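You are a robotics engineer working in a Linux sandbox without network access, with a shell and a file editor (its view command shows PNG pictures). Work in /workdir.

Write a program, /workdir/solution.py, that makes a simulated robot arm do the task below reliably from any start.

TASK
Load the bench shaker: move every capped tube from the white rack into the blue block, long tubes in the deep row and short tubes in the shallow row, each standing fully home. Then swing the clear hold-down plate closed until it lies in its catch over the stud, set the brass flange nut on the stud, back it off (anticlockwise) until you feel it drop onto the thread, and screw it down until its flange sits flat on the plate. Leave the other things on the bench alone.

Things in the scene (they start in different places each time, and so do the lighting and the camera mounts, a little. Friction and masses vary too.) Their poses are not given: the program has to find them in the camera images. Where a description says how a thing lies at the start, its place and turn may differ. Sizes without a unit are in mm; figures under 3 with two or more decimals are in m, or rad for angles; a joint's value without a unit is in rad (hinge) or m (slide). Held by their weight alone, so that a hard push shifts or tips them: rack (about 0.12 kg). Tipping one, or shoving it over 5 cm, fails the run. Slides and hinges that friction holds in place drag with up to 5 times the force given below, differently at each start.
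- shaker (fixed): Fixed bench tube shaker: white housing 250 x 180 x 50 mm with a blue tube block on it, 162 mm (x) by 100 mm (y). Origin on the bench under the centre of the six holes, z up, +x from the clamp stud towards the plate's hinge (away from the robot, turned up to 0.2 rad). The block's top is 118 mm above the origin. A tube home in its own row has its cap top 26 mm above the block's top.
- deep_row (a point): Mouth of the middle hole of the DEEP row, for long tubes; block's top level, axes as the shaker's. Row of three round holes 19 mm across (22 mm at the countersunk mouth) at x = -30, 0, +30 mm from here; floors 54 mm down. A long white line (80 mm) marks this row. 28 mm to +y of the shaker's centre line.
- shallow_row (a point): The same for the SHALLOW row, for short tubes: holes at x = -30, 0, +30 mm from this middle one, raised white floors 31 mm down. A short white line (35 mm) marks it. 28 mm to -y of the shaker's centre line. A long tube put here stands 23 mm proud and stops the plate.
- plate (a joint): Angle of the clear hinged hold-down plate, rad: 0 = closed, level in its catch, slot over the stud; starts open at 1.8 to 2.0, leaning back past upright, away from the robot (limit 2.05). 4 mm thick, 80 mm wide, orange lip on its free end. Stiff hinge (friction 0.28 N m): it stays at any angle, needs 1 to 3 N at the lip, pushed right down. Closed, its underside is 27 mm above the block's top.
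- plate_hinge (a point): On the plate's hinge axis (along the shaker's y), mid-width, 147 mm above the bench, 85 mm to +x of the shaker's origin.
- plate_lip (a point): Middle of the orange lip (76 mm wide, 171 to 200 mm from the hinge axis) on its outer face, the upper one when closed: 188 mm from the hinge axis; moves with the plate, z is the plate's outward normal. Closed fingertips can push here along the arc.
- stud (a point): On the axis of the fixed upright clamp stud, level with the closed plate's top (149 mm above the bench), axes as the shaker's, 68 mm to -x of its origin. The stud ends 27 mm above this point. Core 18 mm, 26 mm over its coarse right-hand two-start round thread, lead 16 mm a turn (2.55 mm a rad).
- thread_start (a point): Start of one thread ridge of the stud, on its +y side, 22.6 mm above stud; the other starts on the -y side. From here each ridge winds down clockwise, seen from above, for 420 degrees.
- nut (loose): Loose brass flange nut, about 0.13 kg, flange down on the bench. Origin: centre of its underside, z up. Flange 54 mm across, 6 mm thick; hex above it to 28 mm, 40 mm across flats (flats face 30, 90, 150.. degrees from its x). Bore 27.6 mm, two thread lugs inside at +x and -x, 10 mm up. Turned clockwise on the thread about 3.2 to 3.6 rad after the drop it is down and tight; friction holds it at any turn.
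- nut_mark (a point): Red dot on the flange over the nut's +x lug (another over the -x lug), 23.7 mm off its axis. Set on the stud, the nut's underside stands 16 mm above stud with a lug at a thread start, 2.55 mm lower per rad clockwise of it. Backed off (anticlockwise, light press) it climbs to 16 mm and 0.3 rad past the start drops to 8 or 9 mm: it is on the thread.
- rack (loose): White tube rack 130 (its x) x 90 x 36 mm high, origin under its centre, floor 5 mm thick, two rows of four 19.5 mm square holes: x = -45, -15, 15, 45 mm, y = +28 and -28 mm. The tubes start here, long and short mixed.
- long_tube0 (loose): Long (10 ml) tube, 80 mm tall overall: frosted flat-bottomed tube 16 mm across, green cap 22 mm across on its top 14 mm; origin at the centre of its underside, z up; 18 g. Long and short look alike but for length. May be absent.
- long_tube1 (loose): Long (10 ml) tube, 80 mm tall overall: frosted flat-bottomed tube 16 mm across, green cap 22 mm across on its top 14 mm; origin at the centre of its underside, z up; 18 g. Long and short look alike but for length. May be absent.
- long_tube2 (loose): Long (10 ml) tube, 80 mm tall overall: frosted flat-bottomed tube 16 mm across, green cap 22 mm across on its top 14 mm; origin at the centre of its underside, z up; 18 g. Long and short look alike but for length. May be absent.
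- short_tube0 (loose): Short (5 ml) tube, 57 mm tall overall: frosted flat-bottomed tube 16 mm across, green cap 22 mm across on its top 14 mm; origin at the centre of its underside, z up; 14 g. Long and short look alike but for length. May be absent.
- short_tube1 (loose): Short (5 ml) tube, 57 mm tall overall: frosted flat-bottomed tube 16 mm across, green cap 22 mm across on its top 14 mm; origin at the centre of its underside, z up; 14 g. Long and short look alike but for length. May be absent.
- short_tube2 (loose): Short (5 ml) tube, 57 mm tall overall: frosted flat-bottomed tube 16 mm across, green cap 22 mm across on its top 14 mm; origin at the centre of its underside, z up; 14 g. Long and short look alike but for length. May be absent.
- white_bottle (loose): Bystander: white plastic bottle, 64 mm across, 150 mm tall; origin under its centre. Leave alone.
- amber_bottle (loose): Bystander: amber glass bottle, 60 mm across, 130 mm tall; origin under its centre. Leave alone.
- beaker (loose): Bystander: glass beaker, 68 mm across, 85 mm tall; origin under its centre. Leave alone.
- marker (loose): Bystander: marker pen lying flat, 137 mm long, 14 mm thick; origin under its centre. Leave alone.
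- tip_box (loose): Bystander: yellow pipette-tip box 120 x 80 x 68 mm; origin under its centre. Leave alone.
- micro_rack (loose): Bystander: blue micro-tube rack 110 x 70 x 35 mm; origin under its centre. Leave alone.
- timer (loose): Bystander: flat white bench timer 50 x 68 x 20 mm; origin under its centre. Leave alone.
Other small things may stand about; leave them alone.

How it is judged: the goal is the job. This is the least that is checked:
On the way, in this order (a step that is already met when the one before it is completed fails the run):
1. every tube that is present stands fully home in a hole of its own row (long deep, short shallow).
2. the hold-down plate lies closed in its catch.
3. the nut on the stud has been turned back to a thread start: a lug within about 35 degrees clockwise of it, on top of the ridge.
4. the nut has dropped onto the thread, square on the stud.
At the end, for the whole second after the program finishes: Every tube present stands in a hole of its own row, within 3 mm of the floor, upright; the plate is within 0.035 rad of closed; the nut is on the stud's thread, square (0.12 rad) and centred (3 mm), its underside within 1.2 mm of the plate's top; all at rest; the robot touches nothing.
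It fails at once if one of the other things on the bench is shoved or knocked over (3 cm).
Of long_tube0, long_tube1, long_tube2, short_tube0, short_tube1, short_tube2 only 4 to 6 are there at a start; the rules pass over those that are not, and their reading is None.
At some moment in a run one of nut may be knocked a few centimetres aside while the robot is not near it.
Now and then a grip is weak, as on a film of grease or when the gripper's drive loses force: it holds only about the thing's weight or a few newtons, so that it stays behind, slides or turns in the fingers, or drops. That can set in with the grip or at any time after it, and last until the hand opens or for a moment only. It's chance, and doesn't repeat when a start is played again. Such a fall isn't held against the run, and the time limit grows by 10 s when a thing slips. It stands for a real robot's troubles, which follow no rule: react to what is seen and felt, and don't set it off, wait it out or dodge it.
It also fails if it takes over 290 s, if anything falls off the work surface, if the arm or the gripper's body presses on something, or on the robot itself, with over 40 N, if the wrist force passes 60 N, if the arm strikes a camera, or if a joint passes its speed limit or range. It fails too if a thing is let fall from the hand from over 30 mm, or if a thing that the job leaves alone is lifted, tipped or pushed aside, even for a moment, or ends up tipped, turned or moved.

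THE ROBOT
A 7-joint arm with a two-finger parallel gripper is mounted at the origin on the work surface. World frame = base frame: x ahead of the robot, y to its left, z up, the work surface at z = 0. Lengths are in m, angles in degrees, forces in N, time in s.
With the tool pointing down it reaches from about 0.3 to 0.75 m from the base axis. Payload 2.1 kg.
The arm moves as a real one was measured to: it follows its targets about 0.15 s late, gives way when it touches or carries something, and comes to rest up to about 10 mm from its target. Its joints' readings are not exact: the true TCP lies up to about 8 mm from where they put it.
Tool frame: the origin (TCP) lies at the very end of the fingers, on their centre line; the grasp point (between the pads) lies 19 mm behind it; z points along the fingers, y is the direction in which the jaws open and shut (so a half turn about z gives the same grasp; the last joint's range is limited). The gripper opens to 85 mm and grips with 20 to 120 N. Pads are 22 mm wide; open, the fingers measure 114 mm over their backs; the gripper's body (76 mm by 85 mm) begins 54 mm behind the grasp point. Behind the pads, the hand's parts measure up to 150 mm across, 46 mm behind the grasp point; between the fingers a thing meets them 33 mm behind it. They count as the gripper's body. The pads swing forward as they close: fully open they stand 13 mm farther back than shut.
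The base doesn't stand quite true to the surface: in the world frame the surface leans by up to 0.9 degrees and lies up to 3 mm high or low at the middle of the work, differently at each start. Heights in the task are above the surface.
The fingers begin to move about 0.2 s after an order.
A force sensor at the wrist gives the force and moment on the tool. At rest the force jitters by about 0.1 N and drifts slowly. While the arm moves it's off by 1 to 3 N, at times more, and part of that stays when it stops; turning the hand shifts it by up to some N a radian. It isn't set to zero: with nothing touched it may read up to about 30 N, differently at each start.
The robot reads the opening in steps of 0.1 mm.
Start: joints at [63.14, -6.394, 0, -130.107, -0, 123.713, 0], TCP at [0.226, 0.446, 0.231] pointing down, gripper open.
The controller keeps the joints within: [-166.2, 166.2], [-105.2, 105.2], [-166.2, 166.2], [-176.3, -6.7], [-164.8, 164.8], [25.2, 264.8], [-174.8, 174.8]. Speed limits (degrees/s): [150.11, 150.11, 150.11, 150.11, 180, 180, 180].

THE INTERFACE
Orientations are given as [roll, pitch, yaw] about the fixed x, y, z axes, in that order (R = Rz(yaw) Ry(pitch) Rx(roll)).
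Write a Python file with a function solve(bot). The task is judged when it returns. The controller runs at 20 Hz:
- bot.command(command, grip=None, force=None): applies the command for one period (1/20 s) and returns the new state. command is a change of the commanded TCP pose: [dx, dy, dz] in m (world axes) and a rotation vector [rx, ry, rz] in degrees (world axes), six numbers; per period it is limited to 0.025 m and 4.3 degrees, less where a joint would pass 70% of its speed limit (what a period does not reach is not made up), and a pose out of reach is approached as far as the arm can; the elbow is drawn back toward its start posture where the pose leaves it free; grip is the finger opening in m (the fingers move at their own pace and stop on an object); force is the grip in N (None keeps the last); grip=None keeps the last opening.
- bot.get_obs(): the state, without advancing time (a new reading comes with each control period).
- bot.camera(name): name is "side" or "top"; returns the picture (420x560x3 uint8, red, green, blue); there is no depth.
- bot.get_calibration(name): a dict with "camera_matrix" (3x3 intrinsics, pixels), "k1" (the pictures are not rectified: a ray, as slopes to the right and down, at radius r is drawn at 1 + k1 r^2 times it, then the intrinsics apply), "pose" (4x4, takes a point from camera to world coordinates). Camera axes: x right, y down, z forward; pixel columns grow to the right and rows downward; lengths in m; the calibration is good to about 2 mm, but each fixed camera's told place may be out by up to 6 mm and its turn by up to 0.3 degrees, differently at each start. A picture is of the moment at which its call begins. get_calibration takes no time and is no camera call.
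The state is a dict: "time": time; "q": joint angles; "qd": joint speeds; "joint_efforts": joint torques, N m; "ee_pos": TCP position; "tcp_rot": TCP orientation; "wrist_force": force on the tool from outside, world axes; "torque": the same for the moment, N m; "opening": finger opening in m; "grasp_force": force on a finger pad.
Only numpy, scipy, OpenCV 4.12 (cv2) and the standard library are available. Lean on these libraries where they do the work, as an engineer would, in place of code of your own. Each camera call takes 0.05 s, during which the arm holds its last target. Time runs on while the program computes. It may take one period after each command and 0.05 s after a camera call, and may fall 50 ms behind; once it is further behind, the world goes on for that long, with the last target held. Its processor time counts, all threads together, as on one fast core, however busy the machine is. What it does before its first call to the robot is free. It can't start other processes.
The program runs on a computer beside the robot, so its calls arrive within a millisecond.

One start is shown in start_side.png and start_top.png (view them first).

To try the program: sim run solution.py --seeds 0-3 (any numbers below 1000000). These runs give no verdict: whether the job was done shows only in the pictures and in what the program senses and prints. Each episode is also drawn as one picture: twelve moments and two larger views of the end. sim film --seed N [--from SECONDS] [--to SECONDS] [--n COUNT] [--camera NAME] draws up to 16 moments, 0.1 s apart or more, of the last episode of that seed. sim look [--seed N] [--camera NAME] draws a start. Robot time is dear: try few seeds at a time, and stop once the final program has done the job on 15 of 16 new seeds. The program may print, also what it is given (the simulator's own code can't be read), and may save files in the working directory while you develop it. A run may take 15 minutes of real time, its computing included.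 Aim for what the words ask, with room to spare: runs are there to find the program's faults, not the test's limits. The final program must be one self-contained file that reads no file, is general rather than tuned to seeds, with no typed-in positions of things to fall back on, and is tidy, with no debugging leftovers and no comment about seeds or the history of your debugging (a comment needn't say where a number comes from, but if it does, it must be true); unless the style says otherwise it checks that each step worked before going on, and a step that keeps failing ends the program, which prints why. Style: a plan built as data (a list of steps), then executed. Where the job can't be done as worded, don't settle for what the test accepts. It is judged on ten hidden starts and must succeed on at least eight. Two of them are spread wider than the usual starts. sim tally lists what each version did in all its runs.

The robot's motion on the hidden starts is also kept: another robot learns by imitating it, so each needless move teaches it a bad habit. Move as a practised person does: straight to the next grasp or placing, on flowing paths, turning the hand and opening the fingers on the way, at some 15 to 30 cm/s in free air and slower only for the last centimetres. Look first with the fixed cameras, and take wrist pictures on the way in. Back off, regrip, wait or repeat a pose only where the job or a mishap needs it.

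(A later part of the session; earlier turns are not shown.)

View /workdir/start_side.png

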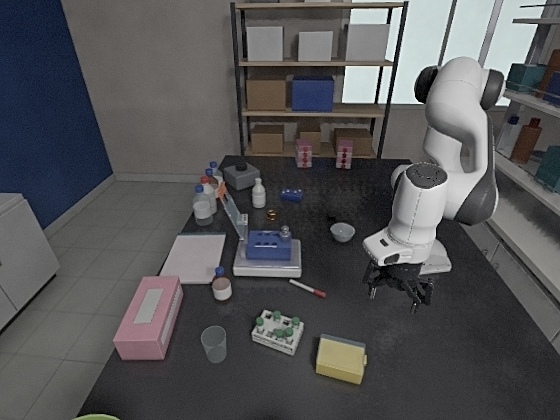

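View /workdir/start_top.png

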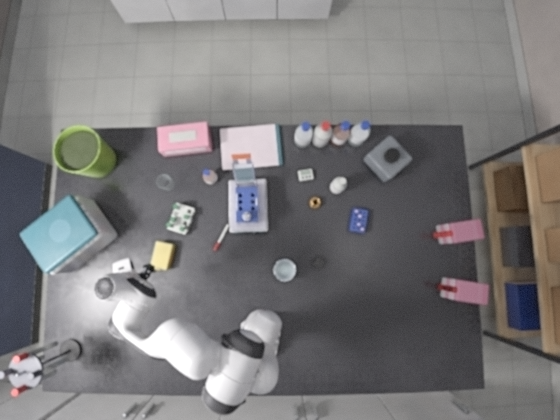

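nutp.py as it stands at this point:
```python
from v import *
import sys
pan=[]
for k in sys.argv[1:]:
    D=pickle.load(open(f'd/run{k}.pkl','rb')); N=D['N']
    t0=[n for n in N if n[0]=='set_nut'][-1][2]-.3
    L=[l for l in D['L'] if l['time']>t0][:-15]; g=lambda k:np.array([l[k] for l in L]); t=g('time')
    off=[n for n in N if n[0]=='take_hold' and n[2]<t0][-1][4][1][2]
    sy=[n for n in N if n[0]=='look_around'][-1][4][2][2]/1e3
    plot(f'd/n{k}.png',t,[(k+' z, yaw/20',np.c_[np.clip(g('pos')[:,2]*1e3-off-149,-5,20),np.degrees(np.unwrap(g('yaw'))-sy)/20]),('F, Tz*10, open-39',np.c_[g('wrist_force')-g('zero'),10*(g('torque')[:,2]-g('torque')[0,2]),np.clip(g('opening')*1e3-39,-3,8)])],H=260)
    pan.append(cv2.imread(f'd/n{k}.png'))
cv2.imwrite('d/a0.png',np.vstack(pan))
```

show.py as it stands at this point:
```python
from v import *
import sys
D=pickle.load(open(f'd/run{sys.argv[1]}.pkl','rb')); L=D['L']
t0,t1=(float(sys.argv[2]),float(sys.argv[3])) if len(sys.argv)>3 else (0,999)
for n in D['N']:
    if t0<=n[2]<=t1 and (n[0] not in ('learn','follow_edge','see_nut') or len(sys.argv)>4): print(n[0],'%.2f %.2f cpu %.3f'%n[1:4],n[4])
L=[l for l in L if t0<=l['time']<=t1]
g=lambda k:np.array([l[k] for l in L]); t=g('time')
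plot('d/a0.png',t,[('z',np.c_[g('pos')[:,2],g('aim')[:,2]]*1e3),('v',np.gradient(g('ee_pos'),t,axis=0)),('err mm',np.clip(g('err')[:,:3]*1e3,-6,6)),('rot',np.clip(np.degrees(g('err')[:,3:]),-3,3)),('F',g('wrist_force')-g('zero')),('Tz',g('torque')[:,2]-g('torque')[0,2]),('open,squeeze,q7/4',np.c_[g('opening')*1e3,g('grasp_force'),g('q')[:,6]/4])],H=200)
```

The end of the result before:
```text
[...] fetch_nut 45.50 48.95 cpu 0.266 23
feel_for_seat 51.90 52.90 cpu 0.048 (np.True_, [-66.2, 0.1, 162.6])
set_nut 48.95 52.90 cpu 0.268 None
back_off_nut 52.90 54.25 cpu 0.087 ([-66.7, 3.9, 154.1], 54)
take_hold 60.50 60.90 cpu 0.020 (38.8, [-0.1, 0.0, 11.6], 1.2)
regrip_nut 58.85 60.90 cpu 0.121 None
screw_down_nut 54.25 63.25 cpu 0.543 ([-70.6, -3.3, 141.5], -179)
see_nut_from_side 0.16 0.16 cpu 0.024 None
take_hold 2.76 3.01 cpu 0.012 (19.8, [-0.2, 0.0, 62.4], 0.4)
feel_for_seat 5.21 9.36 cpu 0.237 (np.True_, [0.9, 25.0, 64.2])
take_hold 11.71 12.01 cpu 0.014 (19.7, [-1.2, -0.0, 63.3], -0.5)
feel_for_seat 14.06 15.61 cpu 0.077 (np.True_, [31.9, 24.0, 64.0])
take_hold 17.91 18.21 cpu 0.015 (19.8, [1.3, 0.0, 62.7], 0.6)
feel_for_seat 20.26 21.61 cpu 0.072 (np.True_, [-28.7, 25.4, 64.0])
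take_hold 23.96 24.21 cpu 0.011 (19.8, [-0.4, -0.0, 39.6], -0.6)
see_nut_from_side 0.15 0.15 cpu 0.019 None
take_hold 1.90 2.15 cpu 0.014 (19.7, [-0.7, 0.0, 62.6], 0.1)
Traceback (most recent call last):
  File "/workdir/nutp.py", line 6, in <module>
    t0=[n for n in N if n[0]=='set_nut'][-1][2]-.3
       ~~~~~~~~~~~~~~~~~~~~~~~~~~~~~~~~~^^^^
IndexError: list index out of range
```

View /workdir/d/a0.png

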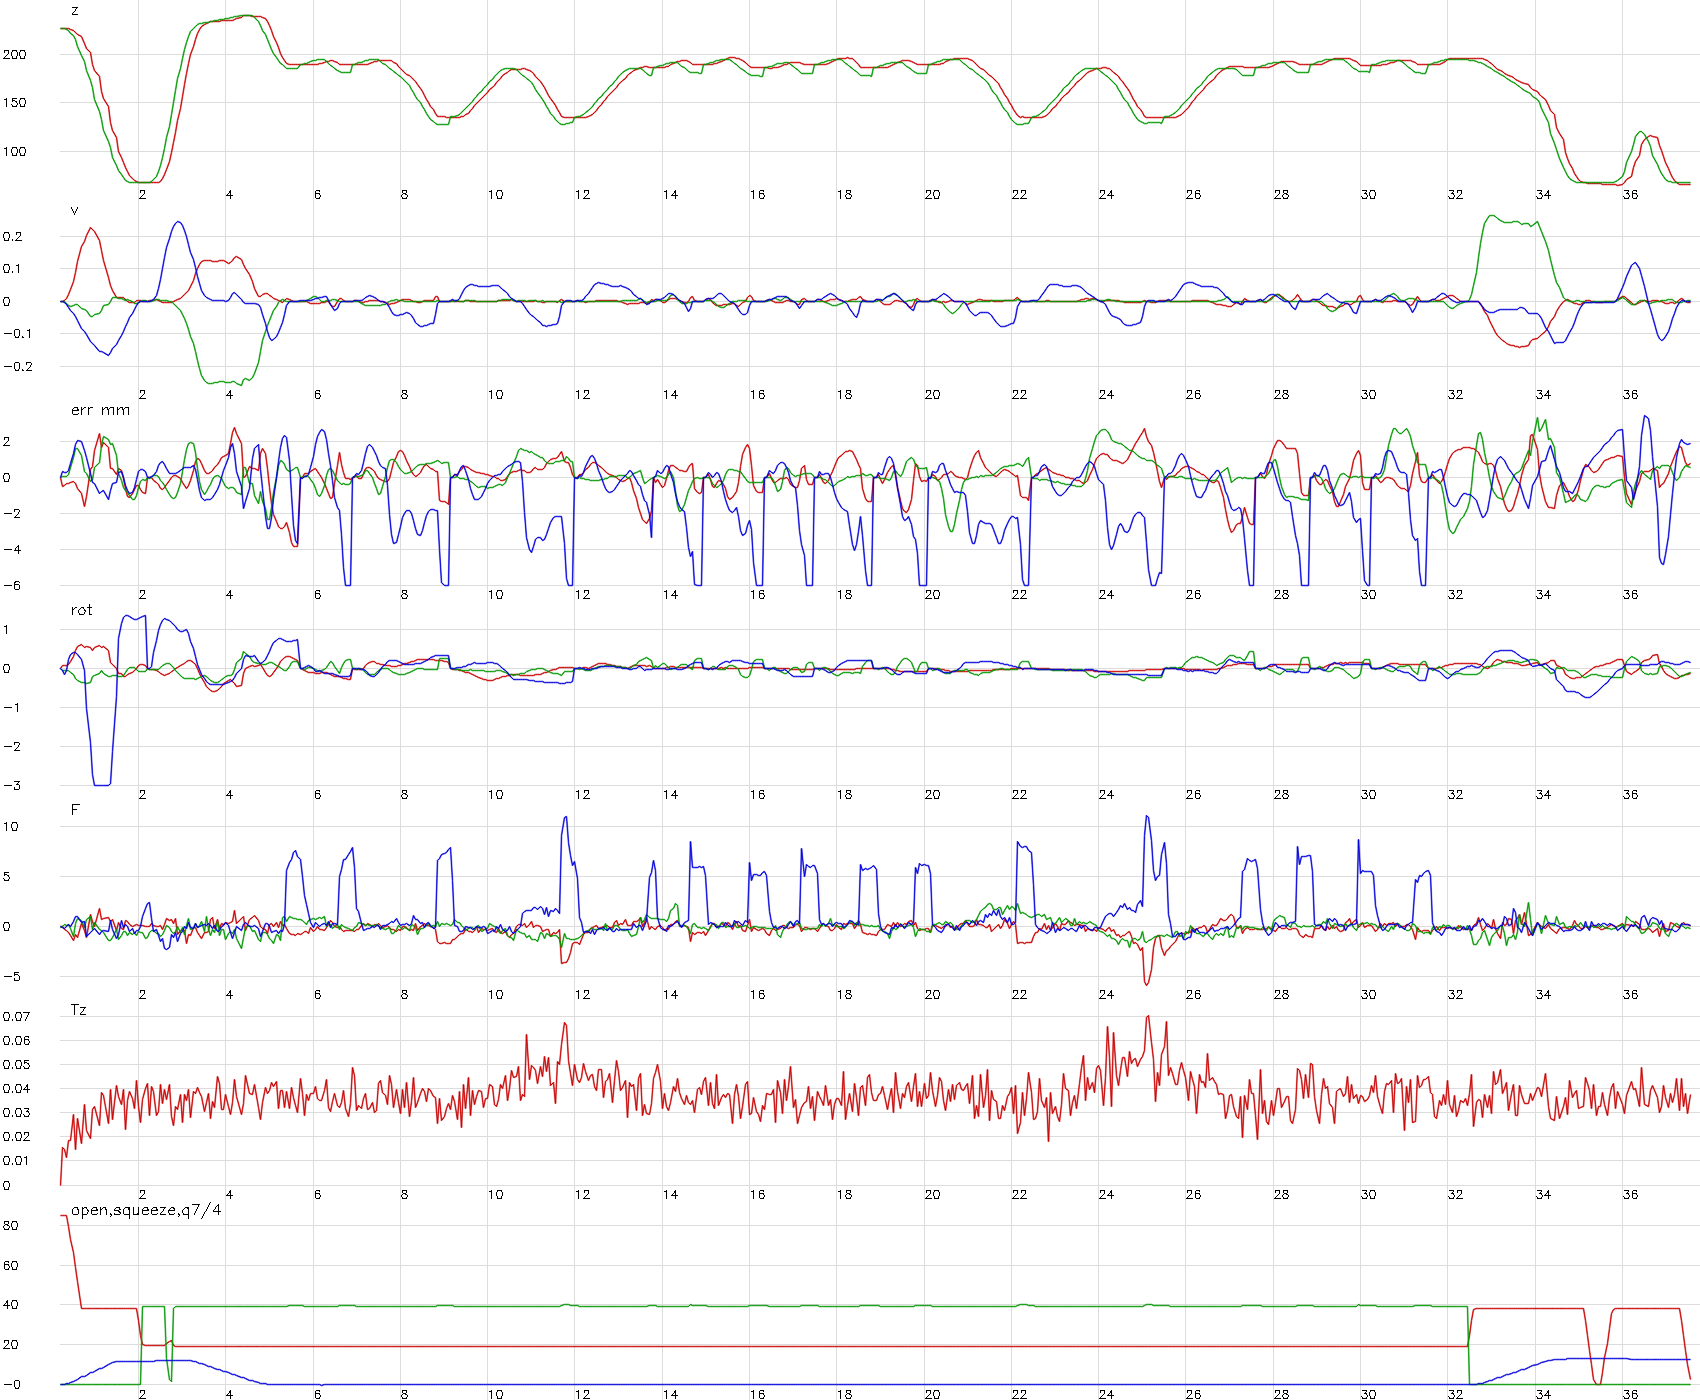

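```bash
cd /workdir; python3 nutp.py 0 1; cp d/a0.png d/a1.png; python3 show.py 1 0 18 all | grep -v follow; python3 show.py 2 0 32 |grep -v cpu.0.0...None;
```

View /workdir/d/a1.png

View /workdir/d/a0.png

```text
learn 0.10 0.10 cpu 0.006 (True, [0.0001, -0.0002])
learn 0.15 0.15 cpu 0.007 (True, [0.0008, -0.0015])
see_nut 0.15 0.15 cpu 0.011 None
learn 0.15 0.15 cpu 0.006 (True, [-0.0001, -0.0038])
see_nut_from_side 0.15 0.15 cpu 0.030 None
learn 0.15 0.15 cpu 0.005 (True, [0.0319, -0.0146])
look_around 0.00 0.15 cpu 0.205 ({(-15, 28): 0.08, (45, 28): 0.057, (45, -28): 0.08, (-45, 28): 0.057}, np.float64(1.9573716501796419), [568.9, -32.0, 175.7], [503.3, -340.6, 415.7])
learn 0.90 0.90 cpu 0.005 (True, [0.0262, -0.0284])
learn 1.10 1.10 cpu 0.006 (True, [0.0751, -0.0469])
learn 1.30 1.30 cpu 0.006 (True, [0.0193, -0.1851])
learn 1.50 1.50 cpu 0.005 (True, [-0.039, -0.0201])
learn 1.70 1.70 cpu 0.006 (True, [-0.0643, 0.0036])
learn 1.70 1.70 cpu 0.006 (True, [-0.161, -0.1438])
take_hold 2.15 2.40 cpu 0.013 (19.6, [0.2, 0.0, 63.0], 0.9)
fetch_tube 0.15 2.40 cpu 0.223 None
learn 4.55 4.55 cpu 0.006 (True, [-0.1092, -0.0134])
learn 4.75 4.75 cpu 0.005 (True, [0.0234, -0.1926])
learn 4.95 4.95 cpu 0.005 (True, [-0.1608, -0.0295])
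sink 5.50 6.35 cpu 0.051 (True, [-1.0, 0.5, 6.7])
sink 7.00 7.60 cpu 0.030 (True, [-0.5, 0.8, 8.3])
sink 8.25 9.70 cpu 0.069 (True, [-0.4, 0.0, 3.5])
feel_for_seat 5.50 9.70 cpu 0.239 (np.True_, [-0.4, 24.1, 65.5])
learn 9.70 9.70 cpu 0.013 (True, [0.0003, -0.0023, 0.0002])
see_rack 9.80 9.80 cpu 0.032 (3, [464.3, 402.7, 23.7])
seat_tube 2.40 10.00 cpu 0.564 None
learn 11.55 11.55 cpu 0.005 (True, [-0.0082, -0.1609])
learn 11.75 11.75 cpu 0.005 (True, [0.0274, 0.0016])
learn 11.95 11.95 cpu 0.008 (True, [0.0632, 0.0007])
learn 12.15 12.15 cpu 0.005 (True, [-0.0765, 0.0054])
learn 12.35 12.35 cpu 0.005 (True, [0.0216, 0.0129])
learn 12.35 12.35 cpu 0.005 (True, [-1.0278, 0.1304])
take_hold 12.80 13.10 cpu 0.017 (19.7, [-0.3, 0.0, 62.7], 0.3)
fetch_tube 10.00 13.10 cpu 0.265 None
learn 15.05 15.05 cpu 0.005 (True, [0.0705, 0.1575])
learn 15.25 15.25 cpu 0.005 (True, [-0.0064, 0.0104])
learn 15.45 15.45 cpu 0.005 (True, [0.0182, 0.0804])
sink 16.00 17.40 cpu 0.074 (True, [-3.2, 0.0, 5.9])
feel_for_seat 16.00 17.40 cpu 0.076 (np.True_, [29.5, 25.1, 64.0])
learn 17.40 17.40 cpu 0.024 (True, [0.0, -0.0022, 0.0])
see_rack 17.50 17.50 cpu 0.031 (2, [464.4, 402.5, 22.8])
seat_tube 13.10 17.70 cpu 0.392 None
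look_around 0.00 0.16 cpu 0.198 ({(-45, 28): 0.08, (15, -28): 0.057, (-45, -28): 0.057, (45, 28): 0.08, (45, -28): 0.08}, np.float64(1.9169951666912115), [558.8, -9.5, -160.0], [442.9, -401.6, -351.1])
take_hold 2.76 3.01 cpu 0.012 (19.8, [-0.2, 0.0, 62.4], 0.4)
fetch_tube 0.16 3.01 cpu 0.254 None
sink 5.21 6.01 cpu 0.043 (True, [-0.7, 0.4, 7.5])
sink 6.66 7.26 cpu 0.031 (True, [-0.8, -0.1, 8.5])
sink 7.91 9.36 cpu 0.074 (True, [-0.3, 0.0, 4.3])
feel_for_seat 5.21 9.36 cpu 0.237 (np.True_, [0.9, 25.0, 64.2])
see_rack 9.46 9.46 cpu 0.031 (4, [574.1, 173.7, -531.4])
seat_tube 3.01 9.66 cpu 0.495 None
take_hold 11.71 12.01 cpu 0.014 (19.7, [-1.2, -0.0, 63.3], -0.5)
fetch_tube 9.66 12.01 cpu 0.214 None
sink 14.06 15.61 cpu 0.076 (True, [-0.5, 0.8, 3.4])
feel_for_seat 14.06 15.61 cpu 0.077 (np.True_, [31.9, 24.0, 64.0])
see_rack 15.71 15.71 cpu 0.034 (3, [573.8, 174.3, -532.3])
seat_tube 12.01 15.91 cpu 0.322 None
take_hold 17.91 18.21 cpu 0.015 (19.8, [1.3, 0.0, 62.7], 0.6)
fetch_tube 15.91 18.21 cpu 0.211 None
sink 20.26 21.61 cpu 0.070 (True, [-0.4, -0.4, 3.9])
feel_for_seat 20.26 21.61 cpu 0.072 (np.True_, [-28.7, 25.4, 64.0])
see_rack 21.71 21.71 cpu 0.041 (2, [573.1, 173.7, -530.9])
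seat_tube 18.21 21.91 cpu 0.325 None
take_hold 23.96 24.21 cpu 0.011 (19.8, [-0.4, -0.0, 39.6], -0.6)
fetch_tube 21.91 24.21 cpu 0.205 None
sink 26.51 27.76 cpu 0.058 (True, [-1.7, 0.5, 8.0])
sink 28.91 29.51 cpu 0.029 (True, [-1.2, -0.9, 7.2])
sink 30.11 31.21 cpu 0.055 (True, [-1.2, 1.0, 5.6])
```

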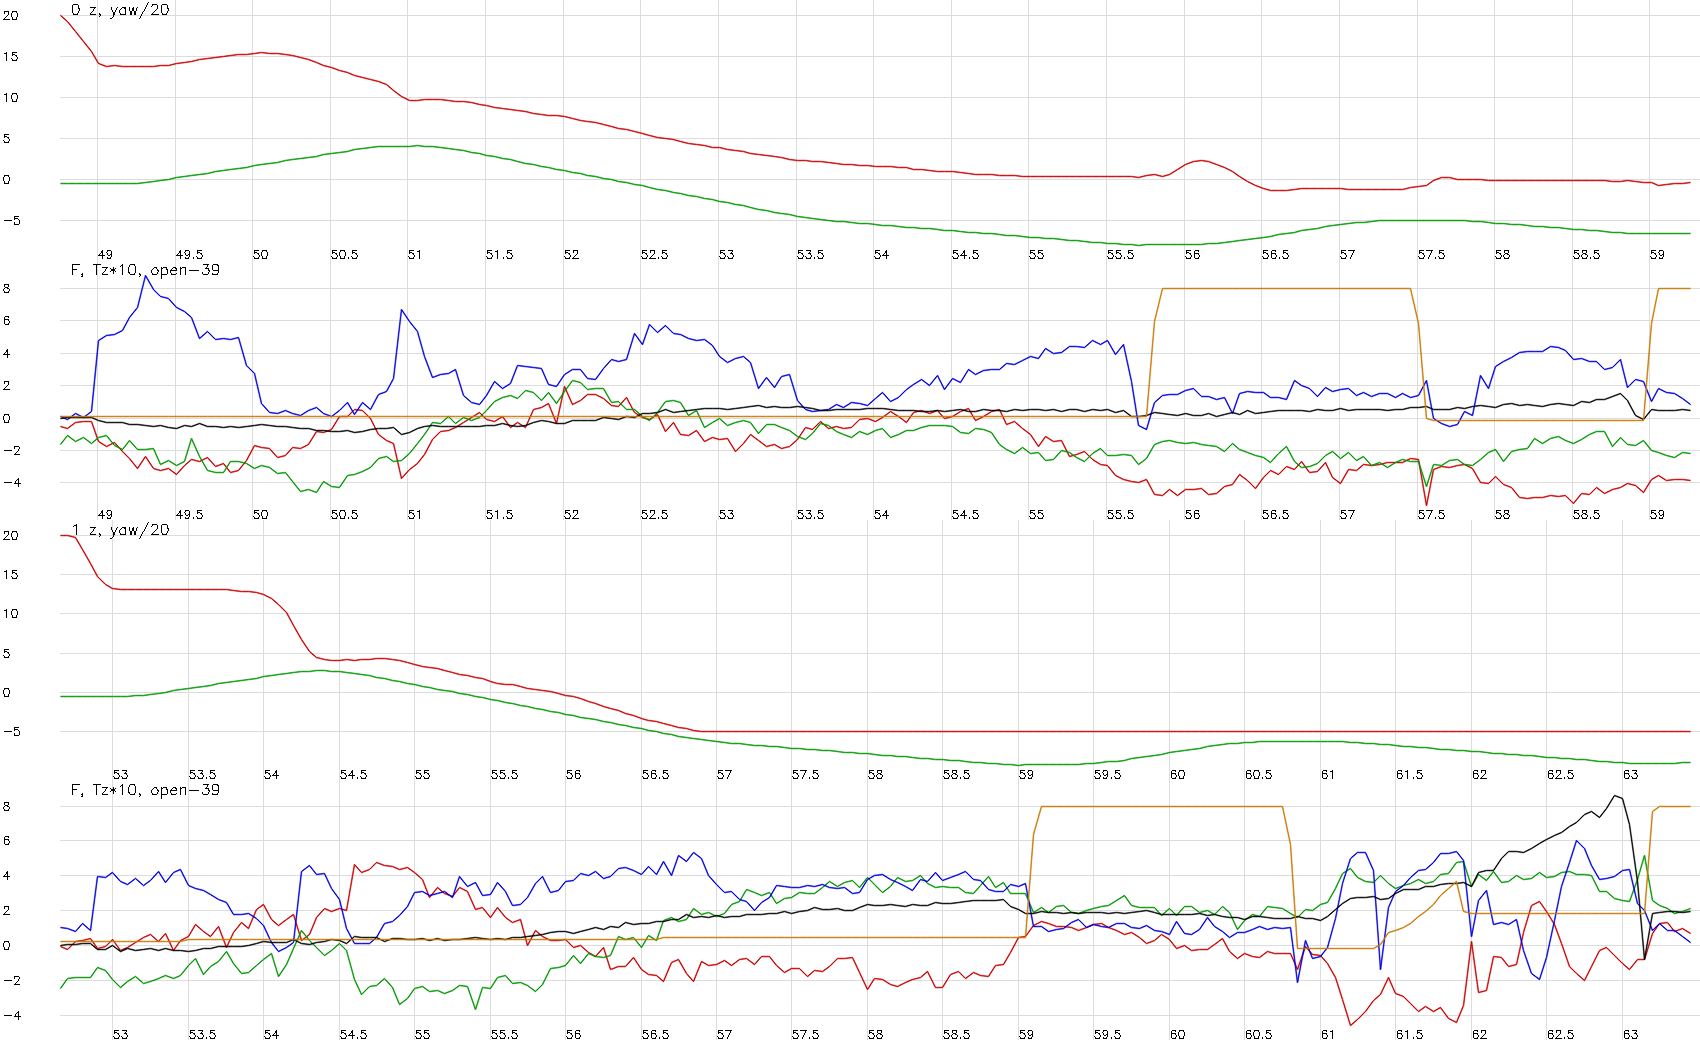

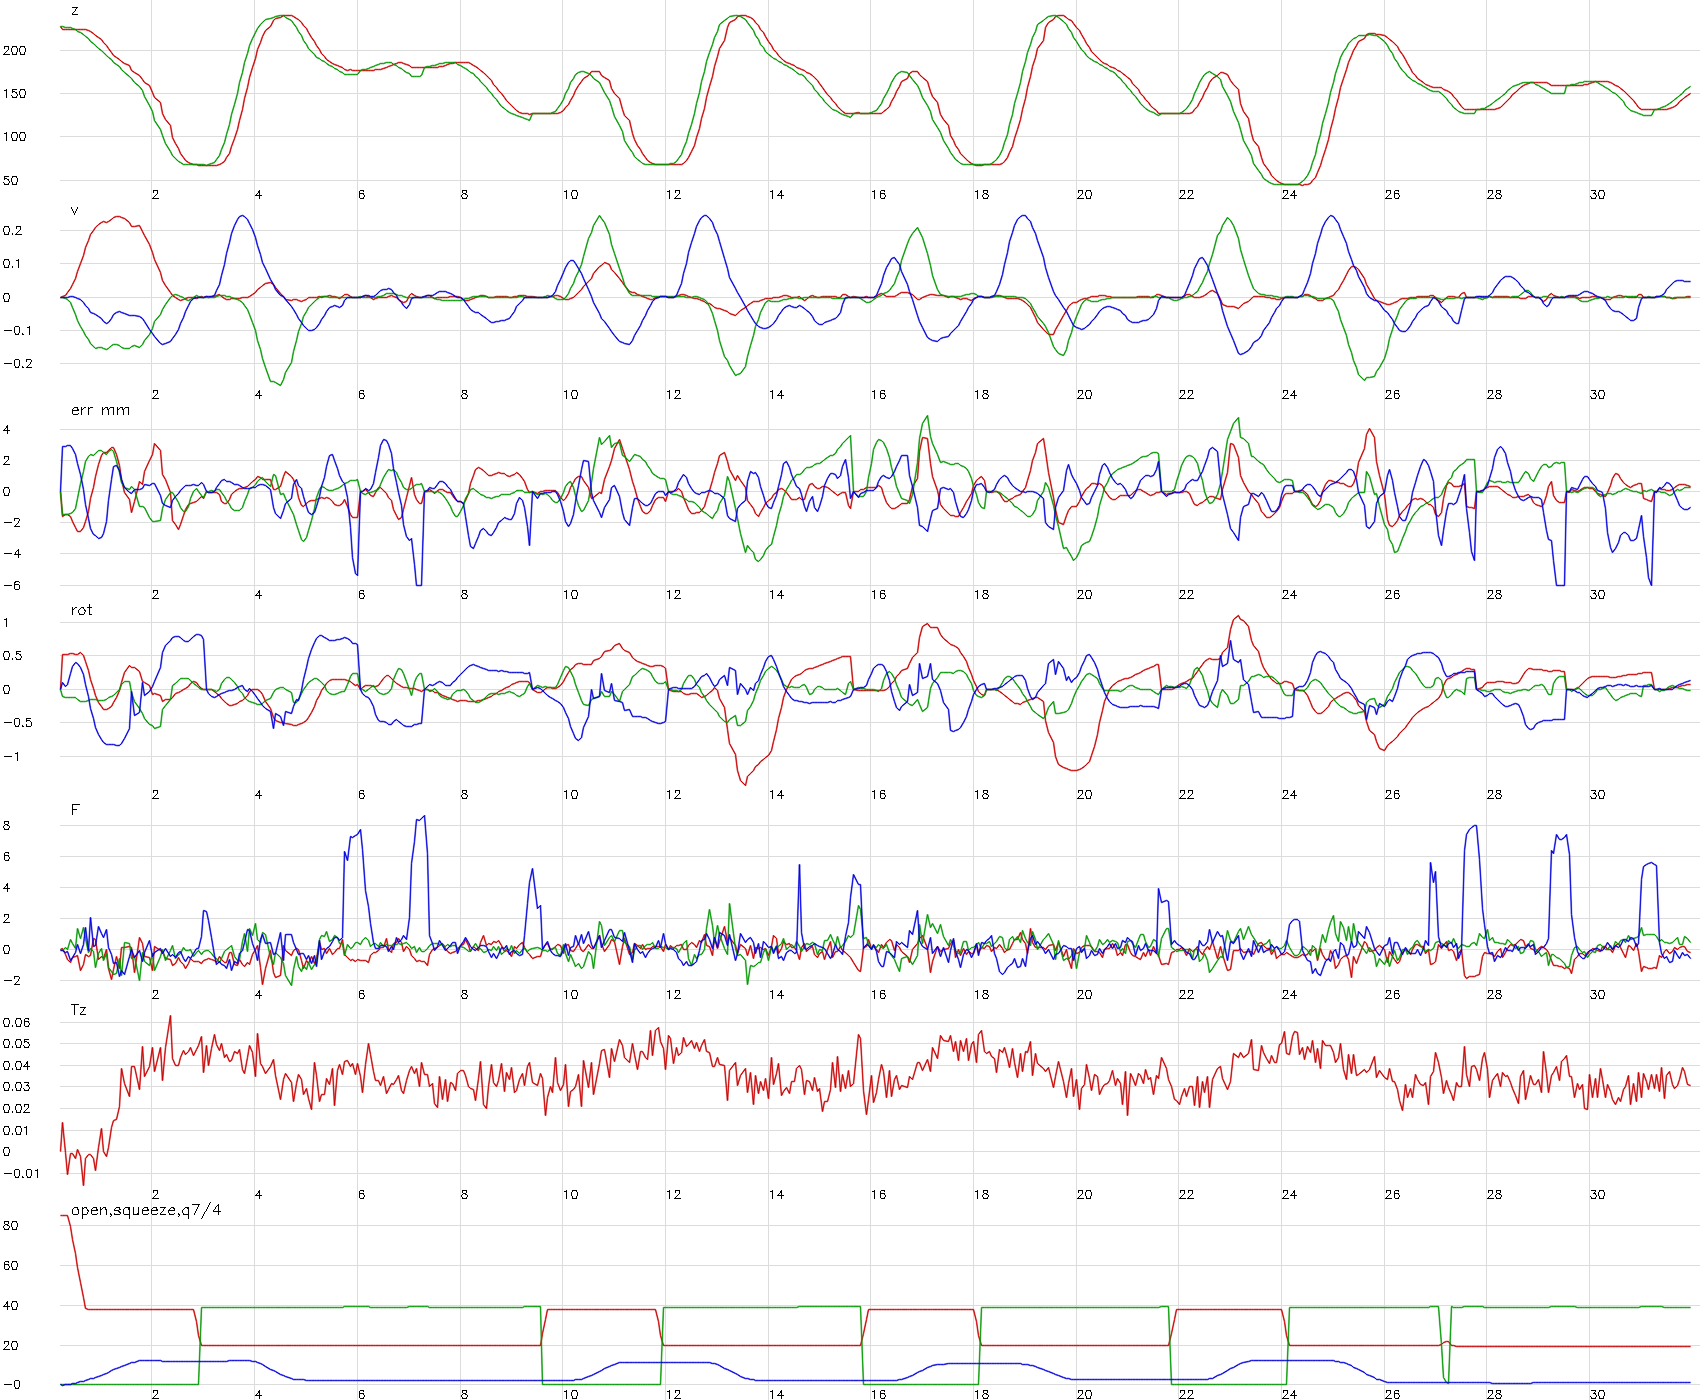

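```bash
cd /workdir; (cat solution.py; echo "TAG='wig'"; cat hook.py; cat <<'E'
def feel(self,target,rot,speeds,mouth,seat,limit):
    arm=self.arm; above=-(rot@self.held()); R=rot_z(self.shaker()[2])
    c=at_z(target(),mouth-.008)+above+R@[0,-.002,0]
    arm.travel([at_z(c,c[2]+.011)],lambda:c,rot,[.02,.02],[.002])
    for i in range(6): arm.step(c,rot)
    arm.tare(); res=[]; rec=[]
    for ax in (1,0):
        w=[]
        for sg in (1,-1):
            for i in range(60):
                arm.step(arm.aim+R[:,ax]*sg*.0004,rot,np.array([0,0,1,1,1,1.]),twist=np.r_[R[:,ax]*sg*.008,0,0,0])
                p=_loc(self,self.held_at()); f=arm.push@R[:,ax]; rec.append((ax,p,f))
                if -sg*f>1.2: break
            w.append(p[ax])
        res.append((round(np.mean(w)-_loc(self,target())[ax],1),round(w[0]-w[1],1)))
        arm.relax(); c=c+R[:,ax]*res[-1][0]*MM+(R@[0,.002,0] if ax==1 else 0)
        for i in range(8): arm.step(c,rot)
    print('y,x centre/width',res,'tool',_r(self.survey.errors[24:27]),'q',_r(self.survey.errors[17:24]))
    arm.sink([(h+above[2],s) for h,s in speeds],limit,1,lambda:True)
    REC.N.append(('wig',0,0,0,(rec,self.survey.errors.copy(),[tuple(s) for s in self.shaker_sightings],self.held_at())))
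    return False
Job.feel_for_seat=feel
_mp=make_plan
make_plan=lambda j:[_mp(j)[0],_mp(j)[-5]]
E
cat rec.py) > e4.py; sim run e4.py --seeds 1-6 | grep -v -E "drawn|peaks|printed|saved"
```

```text
seed 1: ran (25.25 s, 0.05 s of it while the program computed)
    y,x centre/width [(np.float64(-2.1), 1.5), (np.float64(-2.2), 5.6)] tool [-0.6, -0.2, 0.1] q [-0.2, 0.5, -0.1, -0.9, 0.4, -0.0, -0.1]
    y,x centre/width [(np.float64(-2.9), 0.7), (np.float64(-1.0), -0.4)] tool [-1.3, -0.4, 0.2] q [-0.2, 0.7, -0.3, -1.7, 1.0, 0.3, -0.2]
    The shaker is loaded.
seed 2: ran (25.51 s, 0.06 s of it while the program computed)
    y,x centre/width [(np.float64(-3.5), 3.3), (np.float64(-0.2), 6.9)] tool [0.5, -0.0, -0.1] q [-0.4, 0.5, -0.7, 0.8, -0.2, 0.5, 0.1]
    y,x centre/width [(np.float64(-3.7), 3.0), (np.float64(-0.2), 4.7)] tool [0.2, 0.1, -0.1] q [-0.3, 0.9, -0.5, 1.0, -0.1, -0.1, 0.0]
    The shaker is loaded.
seed 3: ran (34.75 s, 0.05 s of it while the program computed)
    y,x centre/width [(np.float64(10.9), 21.2), (np.float64(25.0), 2.9)] tool [-0.5, 0.2, -0.2] q [-0.8, 0.4, -0.9, 0.6, 0.1, -1.0, -0.1]
    move short tube 3: it slipped out of the fingers
    y,x centre/width [(np.float64(-3.7), 3.0), (np.float64(-1.2), 4.3)] tool [-1.7, 0.4, -0.1] q [-0.5, 1.3, -1.4, 0.1, 0.4, -2.1, -0.2]
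    The shaker is loaded.
seed 4: ran (26.55 s, 0.05 s of it while the program computed)
    y,x centre/width [(np.float64(-2.1), 2.7), (np.float64(0.5), 6.2)] tool [0.0, 0.0, 0.0] q [-1.4, 1.4, -1.4, -1.6, 0.3, -0.3, 0.0]
    y,x centre/width [(np.float64(-1.4), 2.9), (np.float64(-0.8), 4.5)] tool [-0.7, 0.1, -0.1] q [-1.5, 1.6, -1.4, -2.5, 0.3, -0.9, -0.1]
    The shaker is loaded.
seed 5: ran (28.05 s, 0.05 s of it while the program computed)
    y,x centre/width [(np.float64(-3.8), 3.4), (np.float64(-2.2), 6.9)] tool [-1.5, -0.1, 0.2] q [-1.0, 0.3, -0.7, -1.5, 1.1, -1.6, -0.2]
    y,x centre/width [(np.float64(11.5), 4.3), (np.float64(0.9), 5.2)] tool [-1.7, -0.1, 0.2] q [-1.3, -0.1, -0.8, -1.6, 1.3, -1.6, -0.3]
    The shaker is loaded.
seed 6: ran (28.4 s, 0.05 s of it while the program computed)
    y,x centre/width [(np.float64(-2.4), 1.9), (np.float64(0.8), 7.1)] tool [0.0, 0.0, 0.0] q [0.3, -0.2, 0.5, -0.7, -0.1, -0.7, 0.0]
    move short tube 3: it slipped out of the fingers
    y,x centre/width [(np.float64(-2.1), 2.2), (np.float64(0.9), 4.9)] tool [0.1, -0.3, 0.3] q [0.6, -0.6, 0.8, -0.5, 0.5, -0.5, 0.0]
    The shaker is loaded.
6 run
```

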